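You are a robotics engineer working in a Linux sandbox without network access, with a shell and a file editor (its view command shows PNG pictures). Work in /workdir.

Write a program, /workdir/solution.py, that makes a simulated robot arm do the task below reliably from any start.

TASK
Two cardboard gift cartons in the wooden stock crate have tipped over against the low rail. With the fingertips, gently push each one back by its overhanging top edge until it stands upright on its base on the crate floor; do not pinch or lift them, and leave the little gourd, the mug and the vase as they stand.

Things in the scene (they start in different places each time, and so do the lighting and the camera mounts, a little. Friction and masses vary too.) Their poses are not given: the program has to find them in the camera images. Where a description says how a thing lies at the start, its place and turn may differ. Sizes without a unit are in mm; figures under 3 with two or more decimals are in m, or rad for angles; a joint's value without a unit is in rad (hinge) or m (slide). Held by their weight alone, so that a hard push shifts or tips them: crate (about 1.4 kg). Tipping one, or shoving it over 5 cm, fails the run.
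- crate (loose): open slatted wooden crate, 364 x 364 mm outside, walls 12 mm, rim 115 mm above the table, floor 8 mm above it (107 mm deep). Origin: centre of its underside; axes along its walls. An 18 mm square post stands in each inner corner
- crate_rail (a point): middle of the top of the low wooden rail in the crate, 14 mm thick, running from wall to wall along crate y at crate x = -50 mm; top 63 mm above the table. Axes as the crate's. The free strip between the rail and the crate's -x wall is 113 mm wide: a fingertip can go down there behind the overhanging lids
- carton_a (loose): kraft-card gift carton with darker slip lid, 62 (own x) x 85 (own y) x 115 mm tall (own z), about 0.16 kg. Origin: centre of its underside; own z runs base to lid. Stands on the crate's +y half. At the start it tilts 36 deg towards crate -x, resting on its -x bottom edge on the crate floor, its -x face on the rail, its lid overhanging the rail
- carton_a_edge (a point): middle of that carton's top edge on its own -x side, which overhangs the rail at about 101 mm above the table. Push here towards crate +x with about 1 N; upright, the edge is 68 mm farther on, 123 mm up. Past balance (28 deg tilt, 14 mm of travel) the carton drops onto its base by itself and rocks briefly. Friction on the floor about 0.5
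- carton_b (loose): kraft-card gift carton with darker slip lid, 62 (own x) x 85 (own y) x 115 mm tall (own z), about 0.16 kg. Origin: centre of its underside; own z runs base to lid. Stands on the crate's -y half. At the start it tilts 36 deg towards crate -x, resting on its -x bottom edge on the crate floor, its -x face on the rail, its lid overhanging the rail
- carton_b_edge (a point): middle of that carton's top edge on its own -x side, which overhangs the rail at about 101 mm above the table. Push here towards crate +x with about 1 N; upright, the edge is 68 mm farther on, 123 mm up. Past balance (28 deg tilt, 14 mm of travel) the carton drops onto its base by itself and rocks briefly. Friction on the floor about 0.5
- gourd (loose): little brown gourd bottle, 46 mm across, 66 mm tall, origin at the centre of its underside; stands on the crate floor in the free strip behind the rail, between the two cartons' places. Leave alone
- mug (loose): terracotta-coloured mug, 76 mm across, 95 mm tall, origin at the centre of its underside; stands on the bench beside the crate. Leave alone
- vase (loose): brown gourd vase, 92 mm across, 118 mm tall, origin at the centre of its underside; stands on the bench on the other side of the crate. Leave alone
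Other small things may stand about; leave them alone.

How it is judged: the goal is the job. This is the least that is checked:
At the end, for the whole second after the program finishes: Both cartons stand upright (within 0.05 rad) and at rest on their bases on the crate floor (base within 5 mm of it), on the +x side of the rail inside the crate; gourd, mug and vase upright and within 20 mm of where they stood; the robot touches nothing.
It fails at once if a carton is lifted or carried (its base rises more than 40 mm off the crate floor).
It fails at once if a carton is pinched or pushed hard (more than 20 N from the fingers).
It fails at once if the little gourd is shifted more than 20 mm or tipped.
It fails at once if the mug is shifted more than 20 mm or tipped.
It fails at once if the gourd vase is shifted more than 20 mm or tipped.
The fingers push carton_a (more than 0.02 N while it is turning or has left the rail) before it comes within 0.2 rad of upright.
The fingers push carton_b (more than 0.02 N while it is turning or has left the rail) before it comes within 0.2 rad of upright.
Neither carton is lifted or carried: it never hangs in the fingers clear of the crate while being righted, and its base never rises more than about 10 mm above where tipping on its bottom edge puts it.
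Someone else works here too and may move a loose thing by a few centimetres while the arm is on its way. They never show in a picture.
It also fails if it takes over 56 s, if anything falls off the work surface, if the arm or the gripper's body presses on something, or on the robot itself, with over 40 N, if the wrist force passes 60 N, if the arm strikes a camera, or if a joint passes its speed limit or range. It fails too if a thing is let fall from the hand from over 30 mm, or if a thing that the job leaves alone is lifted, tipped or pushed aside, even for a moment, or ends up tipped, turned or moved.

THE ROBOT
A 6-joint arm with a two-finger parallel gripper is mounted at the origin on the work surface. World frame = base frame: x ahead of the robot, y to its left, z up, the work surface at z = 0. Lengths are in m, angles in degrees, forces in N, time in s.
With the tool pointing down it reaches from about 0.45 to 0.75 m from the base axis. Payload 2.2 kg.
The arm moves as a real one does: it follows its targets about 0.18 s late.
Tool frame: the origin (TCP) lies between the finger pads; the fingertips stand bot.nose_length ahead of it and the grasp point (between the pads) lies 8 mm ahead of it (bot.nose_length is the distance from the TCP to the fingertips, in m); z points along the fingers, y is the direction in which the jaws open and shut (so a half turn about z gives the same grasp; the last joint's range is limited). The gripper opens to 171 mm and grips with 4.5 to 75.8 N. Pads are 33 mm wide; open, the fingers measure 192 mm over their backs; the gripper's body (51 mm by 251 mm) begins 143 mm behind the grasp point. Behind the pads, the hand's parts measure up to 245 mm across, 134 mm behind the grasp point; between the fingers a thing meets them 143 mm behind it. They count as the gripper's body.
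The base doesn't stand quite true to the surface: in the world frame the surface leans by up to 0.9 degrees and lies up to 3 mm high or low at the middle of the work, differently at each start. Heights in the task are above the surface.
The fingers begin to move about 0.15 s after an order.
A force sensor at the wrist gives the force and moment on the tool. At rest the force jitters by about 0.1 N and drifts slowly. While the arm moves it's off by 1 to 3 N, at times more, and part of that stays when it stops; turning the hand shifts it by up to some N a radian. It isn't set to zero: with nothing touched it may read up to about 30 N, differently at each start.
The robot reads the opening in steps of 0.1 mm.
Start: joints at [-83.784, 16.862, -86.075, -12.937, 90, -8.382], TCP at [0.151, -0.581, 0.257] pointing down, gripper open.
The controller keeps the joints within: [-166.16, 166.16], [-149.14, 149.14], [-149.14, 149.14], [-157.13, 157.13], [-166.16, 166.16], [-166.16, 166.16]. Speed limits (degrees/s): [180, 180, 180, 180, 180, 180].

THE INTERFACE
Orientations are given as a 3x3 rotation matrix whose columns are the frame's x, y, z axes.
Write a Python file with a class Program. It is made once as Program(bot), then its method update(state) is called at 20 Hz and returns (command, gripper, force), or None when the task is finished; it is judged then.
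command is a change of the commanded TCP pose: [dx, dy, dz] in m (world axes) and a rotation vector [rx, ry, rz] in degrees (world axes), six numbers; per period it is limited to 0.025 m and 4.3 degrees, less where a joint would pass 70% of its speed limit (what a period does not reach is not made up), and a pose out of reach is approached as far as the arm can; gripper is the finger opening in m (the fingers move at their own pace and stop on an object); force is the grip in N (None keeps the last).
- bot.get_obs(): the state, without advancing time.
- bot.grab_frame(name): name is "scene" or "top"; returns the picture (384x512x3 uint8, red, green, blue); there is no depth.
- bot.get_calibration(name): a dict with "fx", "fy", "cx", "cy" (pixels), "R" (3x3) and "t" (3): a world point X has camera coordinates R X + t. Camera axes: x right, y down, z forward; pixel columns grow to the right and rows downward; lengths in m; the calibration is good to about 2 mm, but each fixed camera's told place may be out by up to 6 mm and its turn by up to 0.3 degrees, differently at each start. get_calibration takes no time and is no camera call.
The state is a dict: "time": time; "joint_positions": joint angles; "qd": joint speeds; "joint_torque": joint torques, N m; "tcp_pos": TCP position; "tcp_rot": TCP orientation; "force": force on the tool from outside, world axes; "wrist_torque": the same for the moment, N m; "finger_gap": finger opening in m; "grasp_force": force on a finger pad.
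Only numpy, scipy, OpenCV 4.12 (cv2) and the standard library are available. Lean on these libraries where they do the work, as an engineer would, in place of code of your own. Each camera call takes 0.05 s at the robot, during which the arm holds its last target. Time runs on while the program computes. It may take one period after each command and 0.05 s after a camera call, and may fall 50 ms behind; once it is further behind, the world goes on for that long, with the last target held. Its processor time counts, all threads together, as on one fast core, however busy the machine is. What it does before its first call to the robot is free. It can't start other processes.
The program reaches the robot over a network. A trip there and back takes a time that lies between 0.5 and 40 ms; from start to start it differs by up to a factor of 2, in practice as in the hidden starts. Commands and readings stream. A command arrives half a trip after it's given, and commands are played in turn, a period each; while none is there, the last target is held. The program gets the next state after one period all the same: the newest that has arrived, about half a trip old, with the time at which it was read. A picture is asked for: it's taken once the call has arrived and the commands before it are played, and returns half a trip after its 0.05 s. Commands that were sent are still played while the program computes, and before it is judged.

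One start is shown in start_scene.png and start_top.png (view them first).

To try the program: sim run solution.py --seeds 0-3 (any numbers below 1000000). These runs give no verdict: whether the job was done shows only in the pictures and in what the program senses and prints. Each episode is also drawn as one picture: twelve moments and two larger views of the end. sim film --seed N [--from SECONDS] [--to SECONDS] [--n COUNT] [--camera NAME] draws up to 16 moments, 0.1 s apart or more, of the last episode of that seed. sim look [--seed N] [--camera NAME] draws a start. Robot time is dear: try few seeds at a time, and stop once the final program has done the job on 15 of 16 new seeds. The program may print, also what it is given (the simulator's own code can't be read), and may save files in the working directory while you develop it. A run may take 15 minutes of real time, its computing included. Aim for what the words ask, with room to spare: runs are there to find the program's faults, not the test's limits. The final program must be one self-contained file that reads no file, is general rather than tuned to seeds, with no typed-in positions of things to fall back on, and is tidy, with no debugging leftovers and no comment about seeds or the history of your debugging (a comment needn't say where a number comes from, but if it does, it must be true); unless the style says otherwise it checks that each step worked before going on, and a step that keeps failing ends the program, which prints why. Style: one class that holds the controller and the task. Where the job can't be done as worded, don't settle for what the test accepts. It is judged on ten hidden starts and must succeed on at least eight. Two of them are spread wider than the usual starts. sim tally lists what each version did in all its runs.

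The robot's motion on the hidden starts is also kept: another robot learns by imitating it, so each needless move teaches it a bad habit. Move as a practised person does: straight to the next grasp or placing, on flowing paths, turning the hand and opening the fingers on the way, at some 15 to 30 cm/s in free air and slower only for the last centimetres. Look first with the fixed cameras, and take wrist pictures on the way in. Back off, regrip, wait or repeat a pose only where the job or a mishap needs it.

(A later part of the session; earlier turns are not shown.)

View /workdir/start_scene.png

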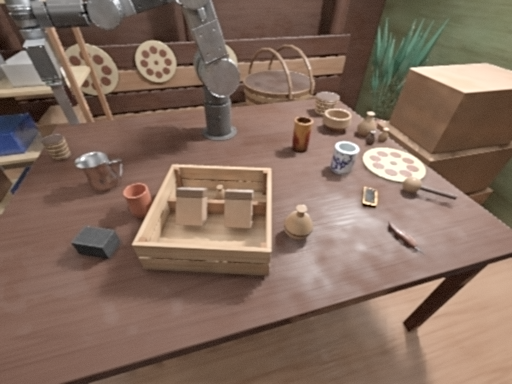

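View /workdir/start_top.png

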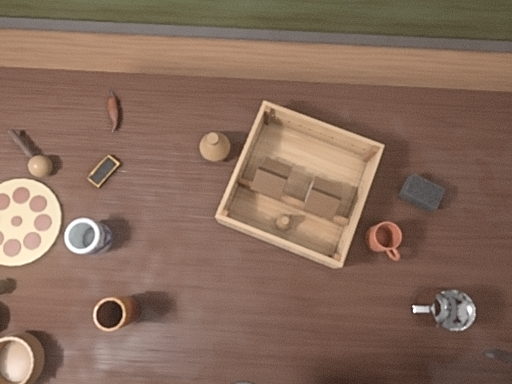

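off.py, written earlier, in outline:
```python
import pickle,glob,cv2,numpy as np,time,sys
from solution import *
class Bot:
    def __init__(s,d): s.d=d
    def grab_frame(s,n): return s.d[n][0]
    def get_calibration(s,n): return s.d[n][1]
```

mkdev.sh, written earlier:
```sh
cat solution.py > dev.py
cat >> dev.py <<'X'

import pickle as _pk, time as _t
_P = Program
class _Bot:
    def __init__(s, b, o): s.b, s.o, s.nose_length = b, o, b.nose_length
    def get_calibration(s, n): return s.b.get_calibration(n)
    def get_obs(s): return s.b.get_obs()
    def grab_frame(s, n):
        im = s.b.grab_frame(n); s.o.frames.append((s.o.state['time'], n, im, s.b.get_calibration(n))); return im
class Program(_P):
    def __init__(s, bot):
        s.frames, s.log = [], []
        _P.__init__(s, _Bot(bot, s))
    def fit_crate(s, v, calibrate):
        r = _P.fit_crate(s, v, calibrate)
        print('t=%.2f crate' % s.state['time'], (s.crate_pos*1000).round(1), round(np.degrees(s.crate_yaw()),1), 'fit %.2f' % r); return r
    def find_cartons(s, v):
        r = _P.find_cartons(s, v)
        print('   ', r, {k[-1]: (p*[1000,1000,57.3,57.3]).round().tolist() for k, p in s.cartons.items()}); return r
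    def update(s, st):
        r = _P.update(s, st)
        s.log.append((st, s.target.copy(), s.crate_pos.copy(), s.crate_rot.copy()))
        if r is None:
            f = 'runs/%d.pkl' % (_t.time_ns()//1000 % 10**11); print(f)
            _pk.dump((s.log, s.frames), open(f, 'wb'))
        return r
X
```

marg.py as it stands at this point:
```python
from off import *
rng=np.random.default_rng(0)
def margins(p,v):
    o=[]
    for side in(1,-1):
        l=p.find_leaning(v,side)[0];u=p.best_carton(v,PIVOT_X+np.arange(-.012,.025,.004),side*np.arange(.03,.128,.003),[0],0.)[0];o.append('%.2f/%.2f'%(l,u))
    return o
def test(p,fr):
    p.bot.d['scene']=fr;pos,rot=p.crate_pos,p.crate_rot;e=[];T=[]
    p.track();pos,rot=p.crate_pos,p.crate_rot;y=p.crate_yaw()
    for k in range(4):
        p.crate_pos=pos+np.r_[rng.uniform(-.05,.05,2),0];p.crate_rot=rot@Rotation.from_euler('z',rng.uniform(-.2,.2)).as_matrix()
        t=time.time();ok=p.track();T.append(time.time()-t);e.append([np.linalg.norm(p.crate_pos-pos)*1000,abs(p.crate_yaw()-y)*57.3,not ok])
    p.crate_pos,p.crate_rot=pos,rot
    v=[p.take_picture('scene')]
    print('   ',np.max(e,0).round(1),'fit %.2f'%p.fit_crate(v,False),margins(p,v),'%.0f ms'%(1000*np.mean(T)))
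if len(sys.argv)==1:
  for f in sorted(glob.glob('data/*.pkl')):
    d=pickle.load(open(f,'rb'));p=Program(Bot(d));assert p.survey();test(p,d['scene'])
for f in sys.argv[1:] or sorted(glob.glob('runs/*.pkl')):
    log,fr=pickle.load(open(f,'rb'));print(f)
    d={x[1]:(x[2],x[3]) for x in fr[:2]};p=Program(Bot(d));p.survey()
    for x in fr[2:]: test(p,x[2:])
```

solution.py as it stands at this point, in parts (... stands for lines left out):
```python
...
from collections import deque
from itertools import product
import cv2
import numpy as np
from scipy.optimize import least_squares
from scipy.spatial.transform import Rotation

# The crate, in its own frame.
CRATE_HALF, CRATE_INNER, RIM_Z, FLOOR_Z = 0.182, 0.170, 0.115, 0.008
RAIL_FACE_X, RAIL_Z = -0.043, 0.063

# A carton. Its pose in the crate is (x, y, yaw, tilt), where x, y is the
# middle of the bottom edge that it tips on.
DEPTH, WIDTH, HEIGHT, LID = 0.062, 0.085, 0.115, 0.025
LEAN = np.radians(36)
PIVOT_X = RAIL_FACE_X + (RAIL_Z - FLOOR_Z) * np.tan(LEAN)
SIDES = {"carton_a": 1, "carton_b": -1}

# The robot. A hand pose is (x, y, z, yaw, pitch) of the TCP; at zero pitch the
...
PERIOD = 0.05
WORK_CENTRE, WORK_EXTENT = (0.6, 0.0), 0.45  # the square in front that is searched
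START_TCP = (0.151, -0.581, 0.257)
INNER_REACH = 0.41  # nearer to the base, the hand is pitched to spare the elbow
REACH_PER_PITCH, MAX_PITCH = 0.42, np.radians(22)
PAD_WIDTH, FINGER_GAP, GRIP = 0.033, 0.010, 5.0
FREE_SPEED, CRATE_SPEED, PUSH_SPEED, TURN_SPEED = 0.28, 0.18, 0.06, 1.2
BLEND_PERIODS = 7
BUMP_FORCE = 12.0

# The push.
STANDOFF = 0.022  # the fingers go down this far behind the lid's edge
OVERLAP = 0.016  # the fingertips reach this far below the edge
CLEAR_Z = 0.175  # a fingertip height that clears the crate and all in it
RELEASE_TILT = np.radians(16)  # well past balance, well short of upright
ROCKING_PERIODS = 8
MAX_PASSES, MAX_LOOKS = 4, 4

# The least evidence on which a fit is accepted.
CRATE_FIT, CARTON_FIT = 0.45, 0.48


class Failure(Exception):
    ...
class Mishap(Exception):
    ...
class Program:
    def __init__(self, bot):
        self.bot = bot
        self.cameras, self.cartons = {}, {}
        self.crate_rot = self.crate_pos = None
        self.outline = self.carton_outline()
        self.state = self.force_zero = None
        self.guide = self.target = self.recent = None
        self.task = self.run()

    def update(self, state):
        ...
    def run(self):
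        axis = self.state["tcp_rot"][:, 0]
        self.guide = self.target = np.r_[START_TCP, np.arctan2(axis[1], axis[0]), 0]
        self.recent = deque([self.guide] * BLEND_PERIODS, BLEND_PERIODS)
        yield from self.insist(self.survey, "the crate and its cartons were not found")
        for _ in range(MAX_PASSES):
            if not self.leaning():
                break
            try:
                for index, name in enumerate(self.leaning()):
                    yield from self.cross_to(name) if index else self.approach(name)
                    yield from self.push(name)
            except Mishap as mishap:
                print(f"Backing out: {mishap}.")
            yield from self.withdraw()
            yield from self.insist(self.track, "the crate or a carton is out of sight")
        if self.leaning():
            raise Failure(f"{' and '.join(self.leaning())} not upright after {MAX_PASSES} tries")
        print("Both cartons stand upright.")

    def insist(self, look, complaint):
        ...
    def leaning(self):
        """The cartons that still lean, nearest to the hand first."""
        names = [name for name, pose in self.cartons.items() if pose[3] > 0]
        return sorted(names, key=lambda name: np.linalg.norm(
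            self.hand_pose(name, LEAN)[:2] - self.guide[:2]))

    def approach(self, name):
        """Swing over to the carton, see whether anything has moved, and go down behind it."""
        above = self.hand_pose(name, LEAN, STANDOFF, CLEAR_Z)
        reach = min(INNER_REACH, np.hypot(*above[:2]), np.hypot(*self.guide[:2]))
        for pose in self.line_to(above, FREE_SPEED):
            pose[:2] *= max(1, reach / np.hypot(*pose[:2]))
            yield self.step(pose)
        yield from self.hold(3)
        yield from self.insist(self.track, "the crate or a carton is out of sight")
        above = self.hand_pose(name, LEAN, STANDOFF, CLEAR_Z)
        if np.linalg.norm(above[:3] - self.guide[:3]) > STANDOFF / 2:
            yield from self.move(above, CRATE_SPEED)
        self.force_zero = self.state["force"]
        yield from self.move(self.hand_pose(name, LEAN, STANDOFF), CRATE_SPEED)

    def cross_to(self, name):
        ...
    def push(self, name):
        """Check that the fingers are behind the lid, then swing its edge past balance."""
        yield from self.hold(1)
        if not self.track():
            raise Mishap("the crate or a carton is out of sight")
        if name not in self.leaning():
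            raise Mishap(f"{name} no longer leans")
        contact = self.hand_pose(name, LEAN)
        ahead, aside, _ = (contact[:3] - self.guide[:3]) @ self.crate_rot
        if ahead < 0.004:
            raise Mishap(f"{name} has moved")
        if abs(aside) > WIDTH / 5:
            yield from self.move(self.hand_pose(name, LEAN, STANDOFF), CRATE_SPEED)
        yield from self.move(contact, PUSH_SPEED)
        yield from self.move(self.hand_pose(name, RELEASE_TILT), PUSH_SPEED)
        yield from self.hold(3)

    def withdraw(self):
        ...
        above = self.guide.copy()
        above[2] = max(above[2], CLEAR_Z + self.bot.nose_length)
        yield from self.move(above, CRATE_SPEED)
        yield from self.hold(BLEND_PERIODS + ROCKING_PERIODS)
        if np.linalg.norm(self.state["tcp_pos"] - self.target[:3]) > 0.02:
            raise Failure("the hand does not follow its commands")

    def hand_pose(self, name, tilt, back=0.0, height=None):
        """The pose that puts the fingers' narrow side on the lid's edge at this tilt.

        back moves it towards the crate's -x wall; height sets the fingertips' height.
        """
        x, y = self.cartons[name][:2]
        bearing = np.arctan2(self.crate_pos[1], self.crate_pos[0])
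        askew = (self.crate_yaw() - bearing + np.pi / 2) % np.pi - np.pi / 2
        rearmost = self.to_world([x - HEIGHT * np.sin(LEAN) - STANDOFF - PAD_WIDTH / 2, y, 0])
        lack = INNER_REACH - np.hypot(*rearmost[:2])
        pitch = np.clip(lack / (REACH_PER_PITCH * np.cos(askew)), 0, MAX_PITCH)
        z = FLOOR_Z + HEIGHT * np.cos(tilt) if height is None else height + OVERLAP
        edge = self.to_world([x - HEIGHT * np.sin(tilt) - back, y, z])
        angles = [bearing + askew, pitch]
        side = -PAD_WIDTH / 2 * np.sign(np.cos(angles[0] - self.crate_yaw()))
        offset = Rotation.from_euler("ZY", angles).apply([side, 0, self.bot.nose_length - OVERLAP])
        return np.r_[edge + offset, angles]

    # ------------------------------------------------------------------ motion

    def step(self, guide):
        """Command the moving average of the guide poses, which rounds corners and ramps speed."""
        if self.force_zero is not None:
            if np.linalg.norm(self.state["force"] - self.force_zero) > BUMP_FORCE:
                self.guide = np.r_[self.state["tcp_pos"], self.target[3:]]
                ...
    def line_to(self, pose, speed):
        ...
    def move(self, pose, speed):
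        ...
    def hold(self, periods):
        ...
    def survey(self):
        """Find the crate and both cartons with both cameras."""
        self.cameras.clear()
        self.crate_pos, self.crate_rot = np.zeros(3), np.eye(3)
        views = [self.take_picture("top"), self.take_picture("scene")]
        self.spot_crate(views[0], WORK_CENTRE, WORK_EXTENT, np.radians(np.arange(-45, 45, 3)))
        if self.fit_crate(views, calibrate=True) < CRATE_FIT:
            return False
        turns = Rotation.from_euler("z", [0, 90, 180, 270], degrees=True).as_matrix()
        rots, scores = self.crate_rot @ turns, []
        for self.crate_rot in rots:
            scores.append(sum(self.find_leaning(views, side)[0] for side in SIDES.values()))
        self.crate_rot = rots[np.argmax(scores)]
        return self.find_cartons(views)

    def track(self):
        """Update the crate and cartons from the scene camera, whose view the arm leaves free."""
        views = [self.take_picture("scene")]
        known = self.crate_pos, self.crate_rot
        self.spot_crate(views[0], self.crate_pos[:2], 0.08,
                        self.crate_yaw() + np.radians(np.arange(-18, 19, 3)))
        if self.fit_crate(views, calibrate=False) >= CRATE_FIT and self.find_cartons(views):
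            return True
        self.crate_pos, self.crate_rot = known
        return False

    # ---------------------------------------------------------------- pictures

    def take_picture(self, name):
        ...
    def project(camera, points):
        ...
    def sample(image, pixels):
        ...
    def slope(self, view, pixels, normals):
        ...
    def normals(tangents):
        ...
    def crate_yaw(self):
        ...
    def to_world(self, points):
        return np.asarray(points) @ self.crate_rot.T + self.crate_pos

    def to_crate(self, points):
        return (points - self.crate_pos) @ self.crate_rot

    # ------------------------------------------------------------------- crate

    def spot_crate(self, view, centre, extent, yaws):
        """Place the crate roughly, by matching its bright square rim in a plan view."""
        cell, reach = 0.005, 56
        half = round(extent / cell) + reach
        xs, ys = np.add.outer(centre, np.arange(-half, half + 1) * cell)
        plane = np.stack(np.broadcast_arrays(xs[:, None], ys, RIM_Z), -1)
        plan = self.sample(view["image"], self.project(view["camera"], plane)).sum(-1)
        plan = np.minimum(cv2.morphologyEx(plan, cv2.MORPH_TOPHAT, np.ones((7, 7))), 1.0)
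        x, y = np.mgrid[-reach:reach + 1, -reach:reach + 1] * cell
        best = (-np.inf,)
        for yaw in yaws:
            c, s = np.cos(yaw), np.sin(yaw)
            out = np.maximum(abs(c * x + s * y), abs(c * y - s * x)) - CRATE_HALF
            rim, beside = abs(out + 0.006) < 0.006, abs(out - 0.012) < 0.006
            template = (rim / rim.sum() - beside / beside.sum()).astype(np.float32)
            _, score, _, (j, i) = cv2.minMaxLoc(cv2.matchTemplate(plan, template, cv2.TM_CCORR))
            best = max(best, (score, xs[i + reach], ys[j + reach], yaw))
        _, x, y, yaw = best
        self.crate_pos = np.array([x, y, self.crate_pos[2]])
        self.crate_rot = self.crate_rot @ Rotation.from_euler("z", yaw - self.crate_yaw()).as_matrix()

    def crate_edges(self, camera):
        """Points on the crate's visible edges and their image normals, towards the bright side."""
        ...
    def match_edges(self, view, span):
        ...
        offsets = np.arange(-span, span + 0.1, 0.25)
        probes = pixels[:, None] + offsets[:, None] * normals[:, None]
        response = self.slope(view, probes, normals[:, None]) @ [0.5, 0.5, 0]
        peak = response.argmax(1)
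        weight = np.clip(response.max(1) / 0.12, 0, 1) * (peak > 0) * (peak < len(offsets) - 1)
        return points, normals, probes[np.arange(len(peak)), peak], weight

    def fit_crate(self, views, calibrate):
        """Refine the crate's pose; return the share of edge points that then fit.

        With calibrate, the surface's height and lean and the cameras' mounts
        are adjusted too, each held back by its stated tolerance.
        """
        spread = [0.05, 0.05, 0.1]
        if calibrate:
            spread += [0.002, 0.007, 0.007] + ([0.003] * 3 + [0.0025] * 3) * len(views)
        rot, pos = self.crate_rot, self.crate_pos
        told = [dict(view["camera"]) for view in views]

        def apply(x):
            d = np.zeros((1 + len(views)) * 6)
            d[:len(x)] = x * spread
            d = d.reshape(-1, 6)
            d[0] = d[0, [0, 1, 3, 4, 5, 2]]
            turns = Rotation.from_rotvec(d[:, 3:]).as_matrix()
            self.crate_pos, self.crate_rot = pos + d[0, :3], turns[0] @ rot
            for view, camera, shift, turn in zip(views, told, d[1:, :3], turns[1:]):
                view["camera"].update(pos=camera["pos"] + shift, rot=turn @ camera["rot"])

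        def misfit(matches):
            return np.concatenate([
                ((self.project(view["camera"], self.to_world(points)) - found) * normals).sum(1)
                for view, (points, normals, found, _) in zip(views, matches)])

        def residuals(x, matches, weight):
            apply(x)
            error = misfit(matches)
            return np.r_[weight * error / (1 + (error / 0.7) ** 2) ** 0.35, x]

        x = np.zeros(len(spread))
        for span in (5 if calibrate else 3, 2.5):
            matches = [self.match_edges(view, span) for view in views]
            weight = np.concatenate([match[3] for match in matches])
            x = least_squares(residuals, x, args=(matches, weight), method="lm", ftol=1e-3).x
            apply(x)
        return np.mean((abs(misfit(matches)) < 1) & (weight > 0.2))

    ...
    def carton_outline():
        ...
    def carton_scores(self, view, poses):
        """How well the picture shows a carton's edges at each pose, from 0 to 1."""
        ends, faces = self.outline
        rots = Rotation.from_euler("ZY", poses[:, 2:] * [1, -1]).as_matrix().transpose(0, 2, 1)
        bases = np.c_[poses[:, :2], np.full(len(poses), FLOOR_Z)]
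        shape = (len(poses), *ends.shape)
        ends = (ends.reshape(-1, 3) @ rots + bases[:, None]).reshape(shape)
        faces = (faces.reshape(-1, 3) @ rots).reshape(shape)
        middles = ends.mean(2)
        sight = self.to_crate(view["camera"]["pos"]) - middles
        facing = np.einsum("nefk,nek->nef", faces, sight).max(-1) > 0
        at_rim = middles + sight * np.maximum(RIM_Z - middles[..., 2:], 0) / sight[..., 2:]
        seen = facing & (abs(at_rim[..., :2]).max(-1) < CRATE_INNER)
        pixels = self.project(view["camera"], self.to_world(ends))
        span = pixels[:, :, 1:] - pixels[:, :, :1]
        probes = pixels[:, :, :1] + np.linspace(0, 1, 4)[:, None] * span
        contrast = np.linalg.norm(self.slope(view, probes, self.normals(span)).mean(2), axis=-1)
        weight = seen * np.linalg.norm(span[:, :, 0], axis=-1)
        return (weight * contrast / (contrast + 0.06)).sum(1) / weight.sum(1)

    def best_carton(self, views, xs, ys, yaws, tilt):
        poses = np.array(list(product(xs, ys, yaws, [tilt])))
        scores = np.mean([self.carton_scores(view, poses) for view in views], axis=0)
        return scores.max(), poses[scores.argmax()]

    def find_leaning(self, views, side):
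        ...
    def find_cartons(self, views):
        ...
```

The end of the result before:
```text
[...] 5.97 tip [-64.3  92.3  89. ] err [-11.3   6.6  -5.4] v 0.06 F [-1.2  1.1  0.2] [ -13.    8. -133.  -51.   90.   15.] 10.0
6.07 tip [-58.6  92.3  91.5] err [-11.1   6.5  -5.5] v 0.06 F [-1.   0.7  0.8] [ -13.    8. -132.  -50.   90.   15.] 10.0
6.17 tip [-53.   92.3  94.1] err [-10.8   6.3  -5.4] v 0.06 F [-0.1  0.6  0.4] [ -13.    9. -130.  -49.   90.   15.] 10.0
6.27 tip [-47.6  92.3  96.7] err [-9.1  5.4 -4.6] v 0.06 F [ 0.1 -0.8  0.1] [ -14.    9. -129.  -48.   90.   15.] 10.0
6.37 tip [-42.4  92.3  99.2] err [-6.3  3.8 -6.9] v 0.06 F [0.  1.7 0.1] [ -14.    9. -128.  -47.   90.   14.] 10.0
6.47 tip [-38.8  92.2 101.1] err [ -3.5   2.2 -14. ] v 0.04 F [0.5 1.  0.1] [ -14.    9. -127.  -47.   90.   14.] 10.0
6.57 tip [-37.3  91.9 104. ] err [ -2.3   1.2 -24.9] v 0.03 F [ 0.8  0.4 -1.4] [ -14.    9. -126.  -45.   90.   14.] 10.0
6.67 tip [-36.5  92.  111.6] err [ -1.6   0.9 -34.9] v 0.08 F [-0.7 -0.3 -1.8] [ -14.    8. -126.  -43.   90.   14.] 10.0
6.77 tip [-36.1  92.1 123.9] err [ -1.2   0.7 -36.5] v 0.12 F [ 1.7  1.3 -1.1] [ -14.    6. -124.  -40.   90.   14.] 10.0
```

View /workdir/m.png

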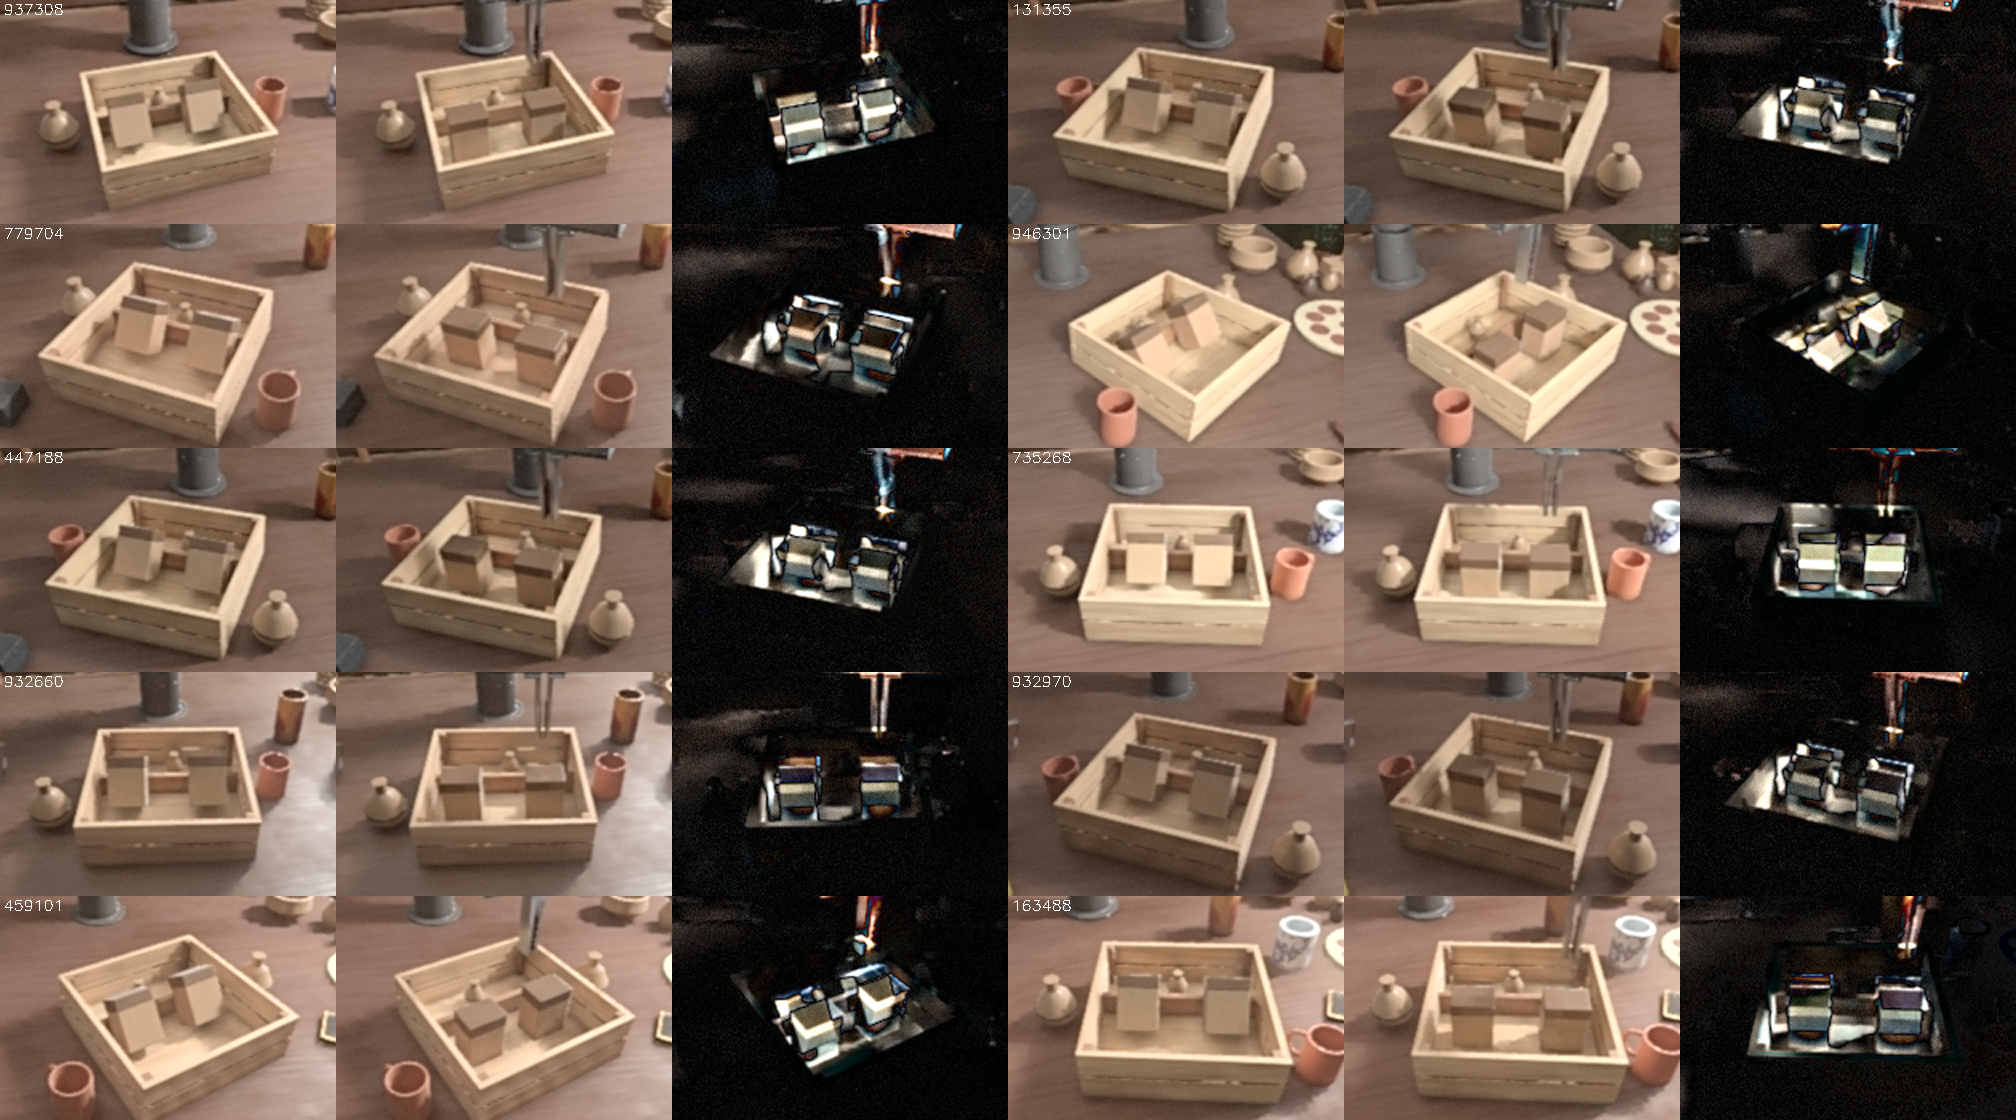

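```bash
cd /workdir; python3 - <<'E'
s=open('solution.py').read()
def rep(a,b):
    global s
    assert a in s,a
    s=s.replace(a,b)
a=s.index('    def spot_crate');b=s.index('        _, x, y, yaw = best')
s=s[:a]+'''    def spot_crate(self, view, centre, extent, yaws):
        """Place the crate roughly, by matching the edges of its bright rim in a plan view."""
        cell, reach = 0.005, 54
        half = round(extent / cell) + reach
        xs, ys = np.add.outer(centre, np.arange(-half, half + 1) * cell)
        plane = np.stack(np.broadcast_arrays(xs[:, None], ys, RIM_Z), -1)
        plan = self.sample(view["image"], self.project(view["camera"], plane)).mean(-1)
        edges = np.dstack(np.gradient(plan))
        edges /= np.linalg.norm(edges, axis=-1, keepdims=True) + 0.05
        x, y = np.mgrid[-reach:reach + 1, -reach:reach + 1] * cell
        best = (-np.inf,)
        for yaw in yaws:
            c, s = np.cos(yaw), np.sin(yaw)
            off_rim = np.maximum(abs(c * x + s * y), abs(c * y - s * x)) - (CRATE_HALF + CRATE_INNER) / 2
            template = np.dstack(np.gradient(np.exp(-(off_rim / 0.008) ** 2))).astype(np.float32)
            _, score, _, (j, i) = cv2.minMaxLoc(cv2.matchTemplate(edges, template, cv2.TM_CCORR))
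            best = max(best, (score, xs[i + reach], ys[j + reach], yaw))
'''+s[b:]
rep('''        known = self.crate_pos, self.crate_rot
        self.spot_crate(views[0], self.crate_pos[:2], 0.08,
                        self.crate_yaw() + np.radians(np.arange(-18, 19, 3)))
        if self.fit_crate(views, calibrate=False) >= CRATE_FIT and self.find_cartons(views):
            return True
        self.crate_pos, self.crate_rot = known
        return False
''','''        known = self.crate_pos, self.crate_rot
        in_place = self.fit_crate(views, calibrate=False), self.crate_pos, self.crate_rot
        self.spot_crate(views[0], self.crate_pos[:2], 0.07,
                        self.crate_yaw() + np.radians(np.arange(-15, 16, 3)))
        moved = self.fit_crate(views, calibrate=False), self.crate_pos, self.crate_rot
        fit, self.crate_pos, self.crate_rot = moved if moved[0] > in_place[0] + 0.05 else in_place
        if fit >= CRATE_FIT and self.find_cartons(views):
            return True
        self.crate_pos, self.crate_rot = known
        return False
''')
a=s.index('    def best_carton')
s=s[:a]+'''    def best_carton(self, views, side, stances):
        """The best score and pose on one half of the crate, over (x, tilt) stances."""
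        ys = side * np.arange(0.03, 0.128, 0.003)
        poses = np.array([(x, y, tilt) for (x, tilt), y in product(stances, ys)])
        scores = np.mean([self.carton_scores(view, poses) for view in views], axis=0)
        return scores.max(), poses[scores.argmax()]

    def find_cartons(self, views):
        """Place each carton in the stance that the pictures support most."""
        upright = [(x, 0.0) for x in PIVOT_X + np.arange(-0.012, 0.025, 0.004)]
        slumped = [(x, np.arctan2(x - RAIL_FACE_X, RAIL_Z - FLOOR_Z))
                   for x in PIVOT_X + np.arange(0.008, 0.035, 0.006)]
        found = {}
        for name, side in SIDES.items():
            score, found[name] = max(self.best_carton(views, side, [(PIVOT_X, LEAN)]),
                                     self.best_carton(views, side, upright), key=lambda fit: fit[0])
            slumped_score, pose = self.best_carton(views, side, slumped)
            if slumped_score > score + 0.05:
                score, found[name] = slumped_score, pose
            if score < CARTON_FIT:
                return False
        self.cartons = found
        return True
'''
rep("scores.append(sum(self.find_leaning(views, side)[0] for side in SIDES.values()))",
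    "scores.append(sum(self.best_carton(views, side, [(PIVOT_X, LEAN)])[0]\n                              for side in SIDES.values()))")
rep('rots = Rotation.from_euler("ZY", poses[:, 2:] * [1, -1]).as_matrix().transpose(0, 2, 1)','rots = Rotation.from_euler("y", -poses[:, 2]).as_matrix().transpose(0, 2, 1)')
rep("(x, y, yaw, tilt), where x, y is the\n# middle of the bottom edge that it tips on.","(x, y, tilt), where x, y is the middle of\n# the bottom edge that it tips on.")
rep("if pose[3] > 0","if pose[2] > 0")
rep("self.hand_pose(name, LEAN)","self.hand_pose(name)")
rep("self.hand_pose(name, LEAN, STANDOFF","self.hand_pose(name, STANDOFF")
rep('''        behind = self.hand_pose(name, STANDOFF)
        beside = behind + np.r_[self.crate_rot @ [-0.004, -SIDES[name] * 0.075, 0.025], 0, 0]
        yield from self.move(beside, CRATE_SPEED)
        yield from self.move(behind, CRATE_SPEED)
''','''        beside = self.hand_pose(name, STANDOFF + 0.004, CROSS_Z)
        beside[:3] -= self.crate_rot[:, 1] * SIDES[name] * (WIDTH / 2 + 0.03)
        yield from self.move(beside, CRATE_SPEED)
        yield from self.move(self.hand_pose(name, STANDOFF), CRATE_SPEED)
''')
rep("RELEASE_TILT = ","CROSS_Z = 0.11  # a fingertip height that clears the rail and the gourd\nLOWEST_Z = RAIL_Z + 0.008\nRELEASE_TILT = ")
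rep('''        yield from self.move(self.hand_pose(name, RELEASE_TILT), PUSH_SPEED)
''','''        for tilt in np.linspace(self.cartons[name][2], RELEASE_TILT, 3)[1:]:
            yield from self.move(self.hand_pose(name, tilt=tilt), PUSH_SPEED)
''')
a=s.index('    def hand_pose');b=s.index('    # ------------------------------------------------------------------ motion')
s=s[:a]+'''    def hand_pose(self, name, back=0.0, height=None, tilt=None):
        """The pose that puts the fingers' narrow side against the edge of a carton's lid.

        back moves it towards the crate's -x wall, height sets the fingertips'
        height, and tilt takes the edge to where it will be at that tilt.
        """
        x, y, lean = self.cartons[name]
        tilt = lean if tilt is None else tilt
        if height is None:
            height = max(FLOOR_Z + HEIGHT * np.cos(tilt) - OVERLAP, LOWEST_Z)
        contact = self.to_world([x - HEIGHT * np.sin(tilt) - back, y, height + OVERLAP])
        rearmost = self.to_world([x - HEIGHT * np.sin(lean) - STANDOFF - PAD_WIDTH / 2, y, 0])
        bearing = np.arctan2(rearmost[1], rearmost[0])
        askew = (self.crate_yaw() - bearing + np.pi / 2) % np.pi - np.pi / 2
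        lack = INNER_REACH - np.hypot(*rearmost[:2])
        angles = [bearing + askew, np.clip(lack / (REACH_PER_PITCH * np.cos(askew)), 0, MAX_PITCH)]
        side = -PAD_WIDTH / 2 * np.sign(np.cos(angles[0] - self.crate_yaw()))
        offset = Rotation.from_euler("ZY", angles).apply([side, 0, self.bot.nose_length - OVERLAP])
        return np.r_[contact + offset, angles]

'''+s[b:]
# the hand's yaw branch must be the same for both cartons
rep("bearing = np.arctan2(rearmost[1], rearmost[0])","bearing = np.arctan2(self.crate_pos[1], self.crate_pos[0])")
open('solution.py','w').write(s)
m=open('marg.py').read()
a=m.index("        l=p.find_l");b=m.index("    return o")
m=m[:a]+'''        f=lambda st:p.best_carton(v,side,st)[0]
        o.append('%.2f/%.2f/%.2f'%(f([(PIVOT_X,LEAN)]),f([(x,0) for x in PIVOT_X+np.arange(-.012,.025,.004)]),f([(x,np.arctan2(x+.043,.055)) for x in PIVOT_X+np.arange(.008,.035,.006)])))
'''+m[b:]
m=m.replace("range(4)","range(8)").replace("runs/*","all/*")
open('marg.py','w').write(m)
E
sed -i 's/\[1000,1000,57.3,57.3\]/[1000,1000,57.3]/' mkdev.sh; python3 marg.py
```

```text
    [0.2 0.1 0. ] fit 0.68 ['0.64/0.55/0.65', '0.65/0.45/0.67'] 77 ms
    [0.4 0.1 0. ] fit 0.81 ['0.67/0.47/0.68', '0.70/0.42/0.70'] 75 ms
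    [1.7 0.2 0. ] fit 0.59 ['0.73/0.52/0.70', '0.68/0.55/0.70'] 75 ms
    [0.4 0.1 0. ] fit 0.66 ['0.60/0.33/0.57', '0.59/0.34/0.60'] 74 ms
    [0.4 0.1 0. ] fit 0.57 ['0.76/0.52/0.77', '0.73/0.52/0.73'] 74 ms
    [31.6  4.8  1. ] fit 0.61 ['0.62/0.48/0.61', '0.68/0.46/0.69'] 74 ms
    [0.2 0.1 0. ] fit 0.66 ['0.63/0.45/0.63', '0.73/0.52/0.72'] 77 ms
    [0.2 0.1 0. ] fit 0.74 ['0.58/0.46/0.56', '0.56/0.43/0.61'] 76 ms
    [0.3 0.  0. ] fit 0.83 ['0.71/0.39/0.66', '0.70/0.40/0.71'] 72 ms
    [0.4 0.2 0. ] fit 0.65 ['0.63/0.51/0.63', '0.65/0.44/0.63'] 71 ms
    [0.1 0.  0. ] fit 0.85 ['0.75/0.47/0.71', '0.64/0.44/0.61'] 80 ms
    [0.4 0.1 0. ] fit 0.65 ['0.69/0.52/0.66', '0.66/0.46/0.68'] 79 ms
all/21591937308.pkl
    [0.8 0.5 0. ] fit 0.60 ['0.74/0.53/0.71', '0.69/0.56/0.70'] 72 ms
    [1.3 0.  0. ] fit 0.63 ['0.43/0.73/0.43', '0.49/0.69/0.49'] 68 ms
all/21592131355.pkl
    [0.2 0.  0. ] fit 0.72 ['0.64/0.53/0.66', '0.66/0.46/0.68'] 76 ms
    [0.3 0.1 0. ] fit 0.67 ['0.50/0.71/0.50', '0.49/0.72/0.53'] 74 ms
all/21592779704.pkl
    [0.4 0.1 0. ] fit 0.79 ['0.68/0.47/0.69', '0.71/0.42/0.71'] 78 ms
    [0.4 0.1 0. ] fit 0.76 ['0.50/0.65/0.52', '0.39/0.71/0.46'] 72 ms
all/21592946301.pkl
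    [0.4 0.1 0. ] fit 0.66 ['0.60/0.33/0.58', '0.62/0.34/0.60'] 72 ms
    [1.  0.3 0. ] fit 0.61 ['0.42/0.63/0.45', '0.42/0.55/0.47'] 77 ms
all/21756447188.pkl
    [1.5 0.2 0. ] fit 0.64 ['0.65/0.53/0.66', '0.66/0.46/0.68'] 76 ms
    [0.7 0.1 0. ] fit 0.69 ['0.65/0.53/0.67', '0.66/0.46/0.67'] 74 ms
    [0.3 0.1 0. ] fit 0.69 ['0.66/0.57/0.68', '0.47/0.72/0.50'] 80 ms
    [0.4 0.1 0. ] fit 0.66 ['0.50/0.71/0.50', '0.49/0.72/0.53'] 74 ms
all/21756735268.pkl
    [0.5 0.1 0. ] fit 0.57 ['0.76/0.52/0.77', '0.74/0.53/0.73'] 78 ms
    [0.3 0.2 0. ] fit 0.63 ['0.76/0.53/0.78', '0.75/0.53/0.74'] 71 ms
    [0.2 0.2 0. ] fit 0.64 ['0.77/0.53/0.78', '0.49/0.67/0.48'] 76 ms
    [0.3 0.1 0. ] fit 0.64 ['0.51/0.64/0.51', '0.44/0.66/0.44'] 75 ms
all/21756932660.pkl
    [0.2 0.1 0. ] fit 0.71 ['0.64/0.45/0.63', '0.73/0.52/0.72'] 74 ms
    [0.4 0.1 0. ] fit 0.63 ['0.60/0.43/0.60', '0.73/0.51/0.71'] 68 ms
    [1.9 0.5 0. ] fit 0.76 ['0.62/0.44/0.62', '0.52/0.74/0.50'] 71 ms
    [0.8 0.5 0. ] fit 0.67 ['0.43/0.67/0.42', '0.48/0.76/0.48'] 73 ms
all/21756932970.pkl
    [0.5 0.1 0. ] fit 0.62 ['0.64/0.47/0.64', '0.69/0.46/0.68'] 75 ms
    [49.7 11.3  1. ] fit 0.62 ['0.63/0.47/0.64', '0.67/0.45/0.66'] 63 ms
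    [42.  11.1  1. ] fit 0.69 ['0.62/0.48/0.64', '0.47/0.67/0.49'] 67 ms
    [0.3 0.1 0. ] fit 0.69 ['0.51/0.70/0.54', '0.48/0.73/0.52'] 74 ms
all/21773459101.pkl
    [0.6 0.2 0. ] fit 0.78 ['0.72/0.41/0.66', '0.70/0.41/0.72'] 74 ms
    [0.9 0.1 0. ] fit 0.76 ['0.71/0.40/0.65', '0.70/0.42/0.72'] 73 ms
    [0.2 0.1 0. ] fit 0.76 ['0.71/0.42/0.67', '0.45/0.65/0.44'] 78 ms
    [0.3 0.1 0. ] fit 0.76 ['0.42/0.66/0.46', '0.42/0.64/0.41'] 75 ms
all/21774163488.pkl
    [0.2 0.1 0. ] fit 0.76 ['0.59/0.47/0.59', '0.58/0.43/0.62'] 74 ms
    [0.5 0.1 0. ] fit 0.70 ['0.59/0.46/0.58', '0.55/0.44/0.60'] 75 ms
    [0.4 0.  0. ] fit 0.79 ['0.57/0.46/0.59', '0.36/0.58/0.36'] 72 ms
    [0.2 0.1 0. ] fit 0.79 ['0.36/0.60/0.37', '0.46/0.67/0.47'] 73 ms
```

```bash
cd /workdir; cat > dbg.py <<'E'
from off import *
log,fr=pickle.load(open('all/21756932970.pkl','rb'))
d={x[1]:(x[2],x[3]) for x in fr[:2]};p=Program(Bot(d));p.survey();pos,rot,y=p.crate_pos,p.crate_rot,p.crate_yaw()
rng=np.random.default_rng(1)
for x in fr[2:5]:
  d['scene']=x[2:];v=[p.take_picture('scene')]
  for k in range(10):
    p.crate_pos,p.crate_rot=pos,rot
    p.spot_crate(v[0],pos[:2]+rng.uniform(-.05,.05,2),.07,y+np.radians(np.arange(-15,16,3)+rng.uniform(-10,10)));a=(p.crate_pos-pos)*1000,round((p.crate_yaw()-y)*57.3,1)
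    f=p.fit_crate(v,False);print(*a,'->',((p.crate_pos-pos)*1000).round(1),round((p.crate_yaw()-y)*57.3,1),round(f,2))
for f in sorted(glob.glob('data/*.pkl')):
    d=pickle.load(open(f,'rb'));p=Program(Bot(d));p.survey();v=[p.take_picture('scene')]
    for side in(1,-1):print(np.array([p.best_carton(v,side,[(x,np.arctan2(x+.043,.055))])[0] for x in PIVOT_X+np.arange(-.01,.036,.005)]).round(2))
E
python3 dbg.py
```

```text
[1.1822 5.0464 0.    ] -1.1 -> [ 0.2 -0.2  0. ] 0.1 0.65
[-0.1351  6.1831  0.    ] 1.5 -> [ 0.2 -0.3  0. ] 0.0 0.65
[2.7703 5.9199 0.    ] 1.0 -> [ 0.4 -0.4  0. ] 0.0 0.63
[ 2.7559 10.3513  0.    ] 0.8 -> [ 7.6 12.9  0. ] 0.8 0.46
[2.9732 8.8429 0.    ] -0.9 -> [ 0.3 -0.2  0. ] 0.1 0.66
[0.3498 8.4042 0.    ] 1.1 -> [ 0.3 -0.3  0. ] 0.1 0.64
[0.3455 6.2313 0.    ] -1.0 -> [ 0.  -0.2  0. ] 0.1 0.66
[3.0409 8.5191 0.    ] 0.6 -> [ 0.6 -0.5  0. ] 0.0 0.63
[1.1657 7.479  0.    ] 0.8 -> [ 0.3 -0.5  0. ] 0.0 0.62
[2.6891 6.0652 0.    ] 0.4 -> [ 0.4 -0.3  0. ] 0.0 0.62
[1.6069 6.5866 0.    ] -0.5 -> [ 0.2 -0.1  0. ] 0.1 0.65
[2.6683 6.3003 0.    ] -0.7 -> [ 0.3 -0.2  0. ] 0.1 0.64
[-1.0407  7.8589  0.    ] -0.8 -> [ 0.3 -0.3  0. ] 0.1 0.64
[1.235  9.1328 0.    ] 1.1 -> [ 7.3 10.8  0. ] 1.4 0.4
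[-0.7059  6.0097  0.    ] 0.8 -> [ 0.2 -0.2  0. ] 0.1 0.64
[0.9496 6.0889 0.    ] -0.9 -> [ 0.4 -0.3  0. ] 0.1 0.64
[-0.2078  6.9627  0.    ] 0.7 -> [ 0.5 -0.3  0. ] 0.1 0.63
[-1.2903  4.1616  0.    ] 0.0 -> [ 0.5 -0.4  0. ] 0.1 0.64
[4.1324 8.1553 0.    ] 1.1 -> [ 7.8 12.6  0. ] 0.9 0.44
[1.1283 7.6537 0.    ] -0.6 -> [ 0.2 -0.1  0. ] 0.1 0.65
[2.4048 5.7092 0.    ] -0.1 -> [-0.2 -0.1  0. ] -0.0 0.71
[1.9909 8.5569 0.    ] 1.6 -> [ 0.1 -0.1  0. ] -0.0 0.68
[1.5218 3.9331 0.    ] 0.1 -> [-0.1 -0.1  0. ] 0.0 0.7
[1.3671 5.0525 0.    ] -0.4 -> [-0.1 -0.1  0. ] -0.0 0.69
[-0.5284  2.2717  0.    ] -1.2 -> [-0.3  0.1  0. ] 0.0 0.68
[2.4491 7.346  0.    ] -0.6 -> [ 0.  -0.1  0. ] -0.0 0.71
[-2.3175  3.552   0.    ] 0.2 -> [-0.3  0.   0. ] -0.1 0.67
[-0.4448  6.8517  0.    ] 0.2 -> [-0.2  0.1  0. ] 0.0 0.69
[3.1275 6.2718 0.    ] 0.5 -> [-0.2 -0.1  0. ] 0.0 0.68
[1.4507 7.5147 0.    ] -0.7 -> [-0.1 -0.1  0. ] 0.0 0.7
[0.68 0.68 0.65 0.66 0.65 0.65 0.61 0.63 0.62 0.58]
[0.67 0.68 0.65 0.68 0.67 0.66 0.62 0.57 0.57 0.54]
[0.66 0.69 0.67 0.7  0.67 0.65 0.62 0.53 0.51 0.49]
[0.7  0.72 0.71 0.71 0.7  0.67 0.62 0.55 0.57 0.55]
[0.7  0.72 0.73 0.71 0.7  0.69 0.63 0.64 0.64 0.59]
[0.67 0.68 0.68 0.68 0.68 0.66 0.65 0.69 0.69 0.66]
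[0.55 0.59 0.6  0.59 0.56 0.5  0.45 0.42 0.41 0.4 ]
[0.57 0.59 0.59 0.61 0.58 0.54 0.51 0.53 0.52 0.49]
[0.7  0.72 0.75 0.76 0.77 0.77 0.74 0.73 0.72 0.71]
[0.69 0.72 0.73 0.72 0.72 0.72 0.72 0.71 0.73 0.71]
[0.64 0.65 0.62 0.61 0.6  0.58 0.54 0.55 0.53 0.52]
[0.72 0.72 0.68 0.69 0.68 0.65 0.61 0.6  0.57 0.53]
[0.62 0.65 0.64 0.63 0.62 0.58 0.52 0.52 0.52 0.5 ]
[0.7  0.73 0.73 0.73 0.71 0.68 0.69 0.68 0.65 0.6 ]
[0.61 0.57 0.58 0.58 0.55 0.56 0.52 0.54 0.54 0.48]
[0.64 0.64 0.57 0.59 0.6  0.63 0.61 0.59 0.6  0.55]
[0.72 0.73 0.71 0.68 0.67 0.64 0.59 0.56 0.52 0.51]
[0.69 0.71 0.69 0.68 0.71 0.68 0.65 0.63 0.63 0.57]
[0.58 0.59 0.63 0.63 0.63 0.6  0.57 0.58 0.55 0.49]
[0.61 0.62 0.65 0.64 0.62 0.59 0.53 0.54 0.53 0.49]
[0.72 0.75 0.75 0.73 0.71 0.69 0.64 0.64 0.6  0.48]
[0.6  0.63 0.64 0.63 0.6  0.6  0.56 0.57 0.57 0.5 ]
[0.71 0.71 0.68 0.66 0.65 0.66 0.65 0.6  0.62 0.6 ]
[0.69 0.68 0.66 0.68 0.68 0.68 0.63 0.57 0.55 0.54]
```

```bash
cd /workdir; python3 - <<'E'
s=open('solution.py').read()
def rep(a,b):
    global s
    assert a in s,a
    s=s.replace(a,b)
a=s.index('    def best_carton')
s=s[:a]+'''    def best_carton(self, views, side, xs, tilt):
        """The best score and pose of a carton at this tilt on one half of the crate."""
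        poses = np.array(list(product(xs, side * np.arange(0.03, 0.128, 0.003), [tilt])))
        scores = np.mean([self.carton_scores(view, poses) for view in views], axis=0)
        return scores.max(), poses[scores.argmax()]

    def find_cartons(self, views):
        """Place each carton, leaning or upright, whichever the pictures support more."""
        found = {}
        for name, side in SIDES.items():
            leaning = self.best_carton(views, side, [PIVOT_X], LEAN)
            upright = self.best_carton(views, side, PIVOT_X + np.arange(-0.012, 0.025, 0.004), 0)
            score, found[name] = upright if upright[0] > leaning[0] else leaning
            if score < CARTON_FIT:
                return False
        self.cartons = found
        return True
'''
rep("[(PIVOT_X, LEAN)])[0]","[PIVOT_X], LEAN)[0]")
rep("LOWEST_Z = RAIL_Z + 0.008\n","")
rep("OVERLAP = 0.016  # the fingertips reach this far below the edge","OVERLAPS = (0.016, 0.022, 0.028)  # the fingertips reach this far below it, try by try")
rep("MAX_PASSES, MAX_LOOKS = 4, 4","MAX_LOOKS = 4")
rep("for _ in range(MAX_PASSES):","for self.overlap in OVERLAPS:")
rep('''            raise Failure(f"{' and '.join(self.leaning())} not upright after {MAX_PASSES} tries")''','''            raise Failure(f"{' and '.join(self.leaning())} not upright after {len(OVERLAPS)} tries")''')
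rep("        self.task = self.run()","        self.overlap = OVERLAPS[0]\n        self.task = self.run()")
rep('''        for tilt in np.linspace(self.cartons[name][2], RELEASE_TILT, 3)[1:]:
            yield from self.move(self.hand_pose(name, tilt=tilt), PUSH_SPEED)
''','''        yield from self.move(self.hand_pose(name, tilt=RELEASE_TILT), PUSH_SPEED)
''')
rep("height=None, tilt=None","height=None, tilt=LEAN")
rep('''        x, y, lean = self.cartons[name]
        tilt = lean if tilt is None else tilt
        if height is None:
            height = max(FLOOR_Z + HEIGHT * np.cos(tilt) - OVERLAP, LOWEST_Z)
        contact = self.to_world([x - HEIGHT * np.sin(tilt) - back, y, height + OVERLAP])
        rearmost = self.to_world([x - HEIGHT * np.sin(lean) -''','''        y = self.cartons[name][1]
        z = FLOOR_Z + HEIGHT * np.cos(tilt) if height is None else height + self.overlap
        contact = self.to_world([PIVOT_X - HEIGHT * np.sin(tilt) - back, y, z])
        rearmost = self.to_world([PIVOT_X - HEIGHT * np.sin(LEAN) -''')
rep('''        offset = Rotation.from_euler("ZY", angles).apply([side, 0, self.bot.nose_length - OVERLAP])
        return np.r_[contact + offset, angles]''','''        offset = [side, 0, self.bot.nose_length - self.overlap]
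        return np.r_[contact + Rotation.from_euler("ZY", angles).apply(offset), angles]''')
rep("def fit_crate(self, views, calibrate):","def fit_crate(self, views, spans, calibrate=False):")
rep("for span in (5 if calibrate else 3, 2.5):","for span in spans:")
rep("self.fit_crate(views, calibrate=True)","self.fit_crate(views, (5, 2.5), calibrate=True)")
rep('''        With calibrate, the surface's height and lean and the cameras' mounts
        are adjusted too, each held back by its stated tolerance.''','''        Edges are matched anew for each search span. With calibrate, the surface's
        height and lean and the cameras' mounts may give a little too.''')
rep('''        known = self.crate_pos, self.crate_rot
        in_place = self.fit_crate(views, calibrate=False), self.crate_pos, self.crate_rot
        self.spot_crate(views[0], self.crate_pos[:2], 0.07,
                        self.crate_yaw() + np.radians(np.arange(-15, 16, 3)))
        moved = self.fit_crate(views, calibrate=False), self.crate_pos, self.crate_rot
''','''        known, yaw = (self.crate_pos, self.crate_rot), self.crate_yaw()
        in_place = self.fit_crate(views, (2.5,)), self.crate_pos, self.crate_rot
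        self.spot_crate(views[0], known[0][:2], 0.07, yaw + np.radians(np.arange(-15, 16, 3)))
        moved = self.fit_crate(views, (6, 4, 2.5)), self.crate_pos, self.crate_rot
''')
open('solution.py','w').write(s)
m=open('marg.py').read()
a=m.index("        f=lambda");b=m.index("    return o")
m=m[:a]+'''        o.append('%.2f/%.2f'%(p.best_carton(v,side,[PIVOT_X],LEAN)[0],p.best_carton(v,side,PIVOT_X+np.arange(-.012,.025,.004),0)[0]))
'''+m[b:]
m=m.replace("fit_crate(v,False)","fit_crate(v,(2.5,))").replace("range(8)","range(20)")
open('marg.py','w').write(m)
E
python3 marg.py | cut -c1-90
```

```text
    [0.3 0.  0. ] fit 0.61 ['0.64/0.55', '0.65/0.45'] 56 ms
    [0.2 0.1 0. ] fit 0.77 ['0.67/0.47', '0.70/0.42'] 54 ms
    [0.3 0.1 0. ] fit 0.60 ['0.73/0.52', '0.68/0.55'] 53 ms
    [0.1 0.  0. ] fit 0.64 ['0.60/0.33', '0.59/0.34'] 53 ms
    [0.4 0.2 0. ] fit 0.60 ['0.76/0.52', '0.73/0.52'] 52 ms
    [0.4 0.1 0. ] fit 0.63 ['0.62/0.48', '0.68/0.46'] 58 ms
    [0.2 0.1 0. ] fit 0.66 ['0.63/0.45', '0.73/0.52'] 56 ms
    [0.2 0.1 0. ] fit 0.70 ['0.58/0.46', '0.56/0.43'] 57 ms
    [0.4 0.1 0. ] fit 0.82 ['0.71/0.39', '0.70/0.40'] 58 ms
    [0.3 0.  0. ] fit 0.64 ['0.63/0.52', '0.65/0.44'] 59 ms
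    [0.1 0.  0. ] fit 0.84 ['0.75/0.48', '0.64/0.44'] 61 ms
    [0.2 0.1 0. ] fit 0.65 ['0.69/0.52', '0.66/0.46'] 60 ms
all/21591937308.pkl
    [0.3 0.1 0. ] fit 0.60 ['0.74/0.53', '0.69/0.56'] 53 ms
    [0.3 0.1 0. ] fit 0.63 ['0.44/0.73', '0.49/0.69'] 55 ms
all/21592131355.pkl
    [0.1 0.  0. ] fit 0.65 ['0.64/0.53', '0.66/0.46'] 55 ms
    [0.2 0.1 0. ] fit 0.69 ['0.50/0.71', '0.49/0.72'] 53 ms
all/21592779704.pkl
    [0.3 0.1 0. ] fit 0.79 ['0.68/0.48', '0.71/0.42'] 55 ms
    [0.1 0.1 0. ] fit 0.76 ['0.50/0.66', '0.39/0.71'] 60 ms
all/21592946301.pkl
    [0.3 0.1 0. ] fit 0.65 ['0.60/0.34', '0.62/0.34'] 61 ms
    [0.2 0.1 0. ] fit 0.61 ['0.42/0.63', '0.42/0.55'] 63 ms
all/21756447188.pkl
    [0.2 0.1 0. ] fit 0.64 ['0.65/0.53', '0.66/0.46'] 64 ms
    [0.3 0.1 0. ] fit 0.66 ['0.65/0.54', '0.66/0.46'] 66 ms
    [0.2 0.1 0. ] fit 0.66 ['0.67/0.57', '0.47/0.72'] 69 ms
    [0.2 0.1 0. ] fit 0.66 ['0.50/0.71', '0.49/0.72'] 61 ms
all/21756735268.pkl
    [0.2 0.1 0. ] fit 0.59 ['0.76/0.52', '0.74/0.53'] 60 ms
    [0.3 0.1 0. ] fit 0.64 ['0.76/0.53', '0.75/0.53'] 60 ms
    [0.3 0.1 0. ] fit 0.66 ['0.77/0.53', '0.49/0.67'] 64 ms
    [0.2 0.1 0. ] fit 0.63 ['0.51/0.64', '0.44/0.66'] 65 ms
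all/21756932660.pkl
    [0.2 0.1 0. ] fit 0.67 ['0.64/0.45', '0.73/0.52'] 66 ms
    [0.3 0.1 0. ] fit 0.62 ['0.61/0.43', '0.72/0.51'] 62 ms
    [0.2 0.1 0. ] fit 0.74 ['0.62/0.44', '0.52/0.74'] 54 ms
    [0.2 0.1 0. ] fit 0.67 ['0.43/0.67', '0.48/0.76'] 52 ms
all/21756932970.pkl
    [0.4 0.1 0. ] fit 0.63 ['0.64/0.47', '0.69/0.46'] 53 ms
    [0.4 0.1 0. ] fit 0.60 ['0.64/0.47', '0.67/0.45'] 54 ms
    [0.2 0.1 0. ] fit 0.71 ['0.63/0.49', '0.47/0.67'] 53 ms
    [0.2 0.1 0. ] fit 0.69 ['0.51/0.70', '0.48/0.73'] 53 ms
all/21773459101.pkl
    [0.3 0.  0. ] fit 0.78 ['0.72/0.41', '0.70/0.41'] 54 ms
    [0.2 0.  0. ] fit 0.79 ['0.71/0.40', '0.70/0.42'] 58 ms
    [0.2 0.1 0. ] fit 0.77 ['0.71/0.42', '0.45/0.65'] 66 ms
    [0.4 0.  0. ] fit 0.79 ['0.42/0.65', '0.43/0.64'] 66 ms
all/21774163488.pkl
    [0.1 0.  0. ] fit 0.71 ['0.59/0.47', '0.58/0.43'] 69 ms
    [0.2 0.1 0. ] fit 0.72 ['0.59/0.46', '0.55/0.44'] 69 ms
    [0.3 0.1 0. ] fit 0.82 ['0.57/0.46', '0.36/0.58'] 69 ms
    [0.6 0.4 0. ] fit 0.79 ['0.36/0.60', '0.46/0.67'] 65 ms
```

```bash
cd /workdir; sed -i 's/def fit_crate(s, v, calibrate):/def track(s):/; s/r = _P.fit_crate(s, v, calibrate)/r = _P.track(s)/' mkdev.sh; sh mkdev.sh; rm runs/*
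cp dev.py devA.py; cat >> devA.py <<'E'
INNER_REACH = 0.53
_Q = Program
class Program(_Q):
    def survey(s):
        r = _Q.survey(s); s.crate_pos = s.crate_pos + [0.03, -0.025, 0]; s.crate_rot = s.crate_rot @ Rotation.from_euler('z', .12).as_matrix(); return r
    def withdraw(s):
        s.force_zero = None
        above = s.guide.copy(); above[2] = CLEAR_Z + .019
        for c in s.move(above, CRATE_SPEED):
            yield c
            s.bot.grab_frame('scene')
        for c in s.hold(15):
            yield c
            s.bot.grab_frame('scene')
E
cp dev.py devB.py; cat >> devB.py <<'E'
_Q = Program
class Program(_Q):
    n = 0
    def push(s, name):
        global RELEASE_TILT
        s.n += 1
        RELEASE_TILT = np.radians(35 if s.n == 1 else 16)
        yield from _Q.push(s, name)
    def update(s, st):
        if s.n == 0 and st['tcp_pos'][2] < .17 and s.overlap == OVERLAPS[0]: st = dict(st, force=st['force'] + [0, 0, 20])
        return _Q.update(s, st)
E
sim run devA.py --seeds 9; sim run devB.py --seeds 10
```

```text
seed 9: ran (11.87 s, 0.44 s of it while the program computed)
  peaks (forces smoothed over 0.04 s; joint_speed as a share of its limit): {'wrist_N': 2.37, 'joint_speed': 0.19}
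  printed:
        True {'a': [-3.0, 99.0, 36.0], 'b': [-3.0, -87.0, 36.0]}
        True {'a': [-3.0, 96.0, 36.0], 'b': [-3.0, -87.0, 36.0]}
    t=2.67 crate [647.1 -45.6   1.2] 19.1 fit 1.00
        True {'a': [-3.0, 96.0, 36.0], 'b': [-3.0, -84.0, 36.0]}
    t=3.66 crate [647.2 -45.5   1.2] 19.1 fit 1.00
        True {'a': [-3.0, 96.0, 36.0], 'b': [1.0, -87.0, 0.0]}
    t=6.13 crate [647.2 -45.6   1.2] 19.1 fit 1.00
        True {'a': [1.0, 93.0, 0.0], 'b': [1.0, -87.0, 0.0]}
    t=10.34 crate [647.2 -45.5   1.2] 19.2 fit 1.00
    Both cartons stand upright.
    runs/22023199569.pkl min j3 -116.8 pitch 2.6
seed 9 drawn, picture: /workdir/pics/film_24_9.png
1 run
seed 10: ran (11.54 s, 0.5 s of it while the program computed)
  peaks (forces smoothed over 0.04 s; joint_speed as a share of its limit): {'wrist_N': 6.43, 'joint_speed': 0.24}
  printed:
        True {'a': [-3.0, 78.0, 36.0], 'b': [-3.0, -72.0, 36.0]}
        True {'a': [-3.0, 78.0, 36.0], 'b': [-3.0, -69.0, 36.0]}
    t=2.78 crate [586.9 -13.4   0.9] -24.1 fit 1.00
    Backing out: the hand bumped into something.
        True {'a': [-3.0, 78.0, 36.0], 'b': [-3.0, -69.0, 36.0]}
    t=4.32 crate [586.9 -13.3   0.9] -24.2 fit 1.00
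        True {'a': [-3.0, 78.0, 36.0], 'b': [-3.0, -69.0, 36.0]}
    t=4.59 crate [586.9 -13.3   0.9] -24.2 fit 1.00
        True {'a': [-3.0, 78.0, 36.0], 'b': [-3.0, -69.0, 36.0]}
    t=5.33 crate [586.9 -13.3   0.9] -24.2 fit 1.00
        True {'a': [-3.0, 78.0, 36.0], 'b': [-3.0, -69.0, 0.0]}
    t=7.65 crate [586.9 -13.    0.9] -24.2 fit 1.00
        True {'a': [-3.0, 78.0, 0.0], 'b': [-7.0, -72.0, 0.0]}
    t=10.08 crate [586.5 -12.7   0.9] -24.1 fit 1.00
    Both cartons stand upright.
    runs/22041445124.pkl min j3 -132.5 pitch 0.0
seed 10 drawn, picture: /workdir/pics/film_25_10.png
1 run
```

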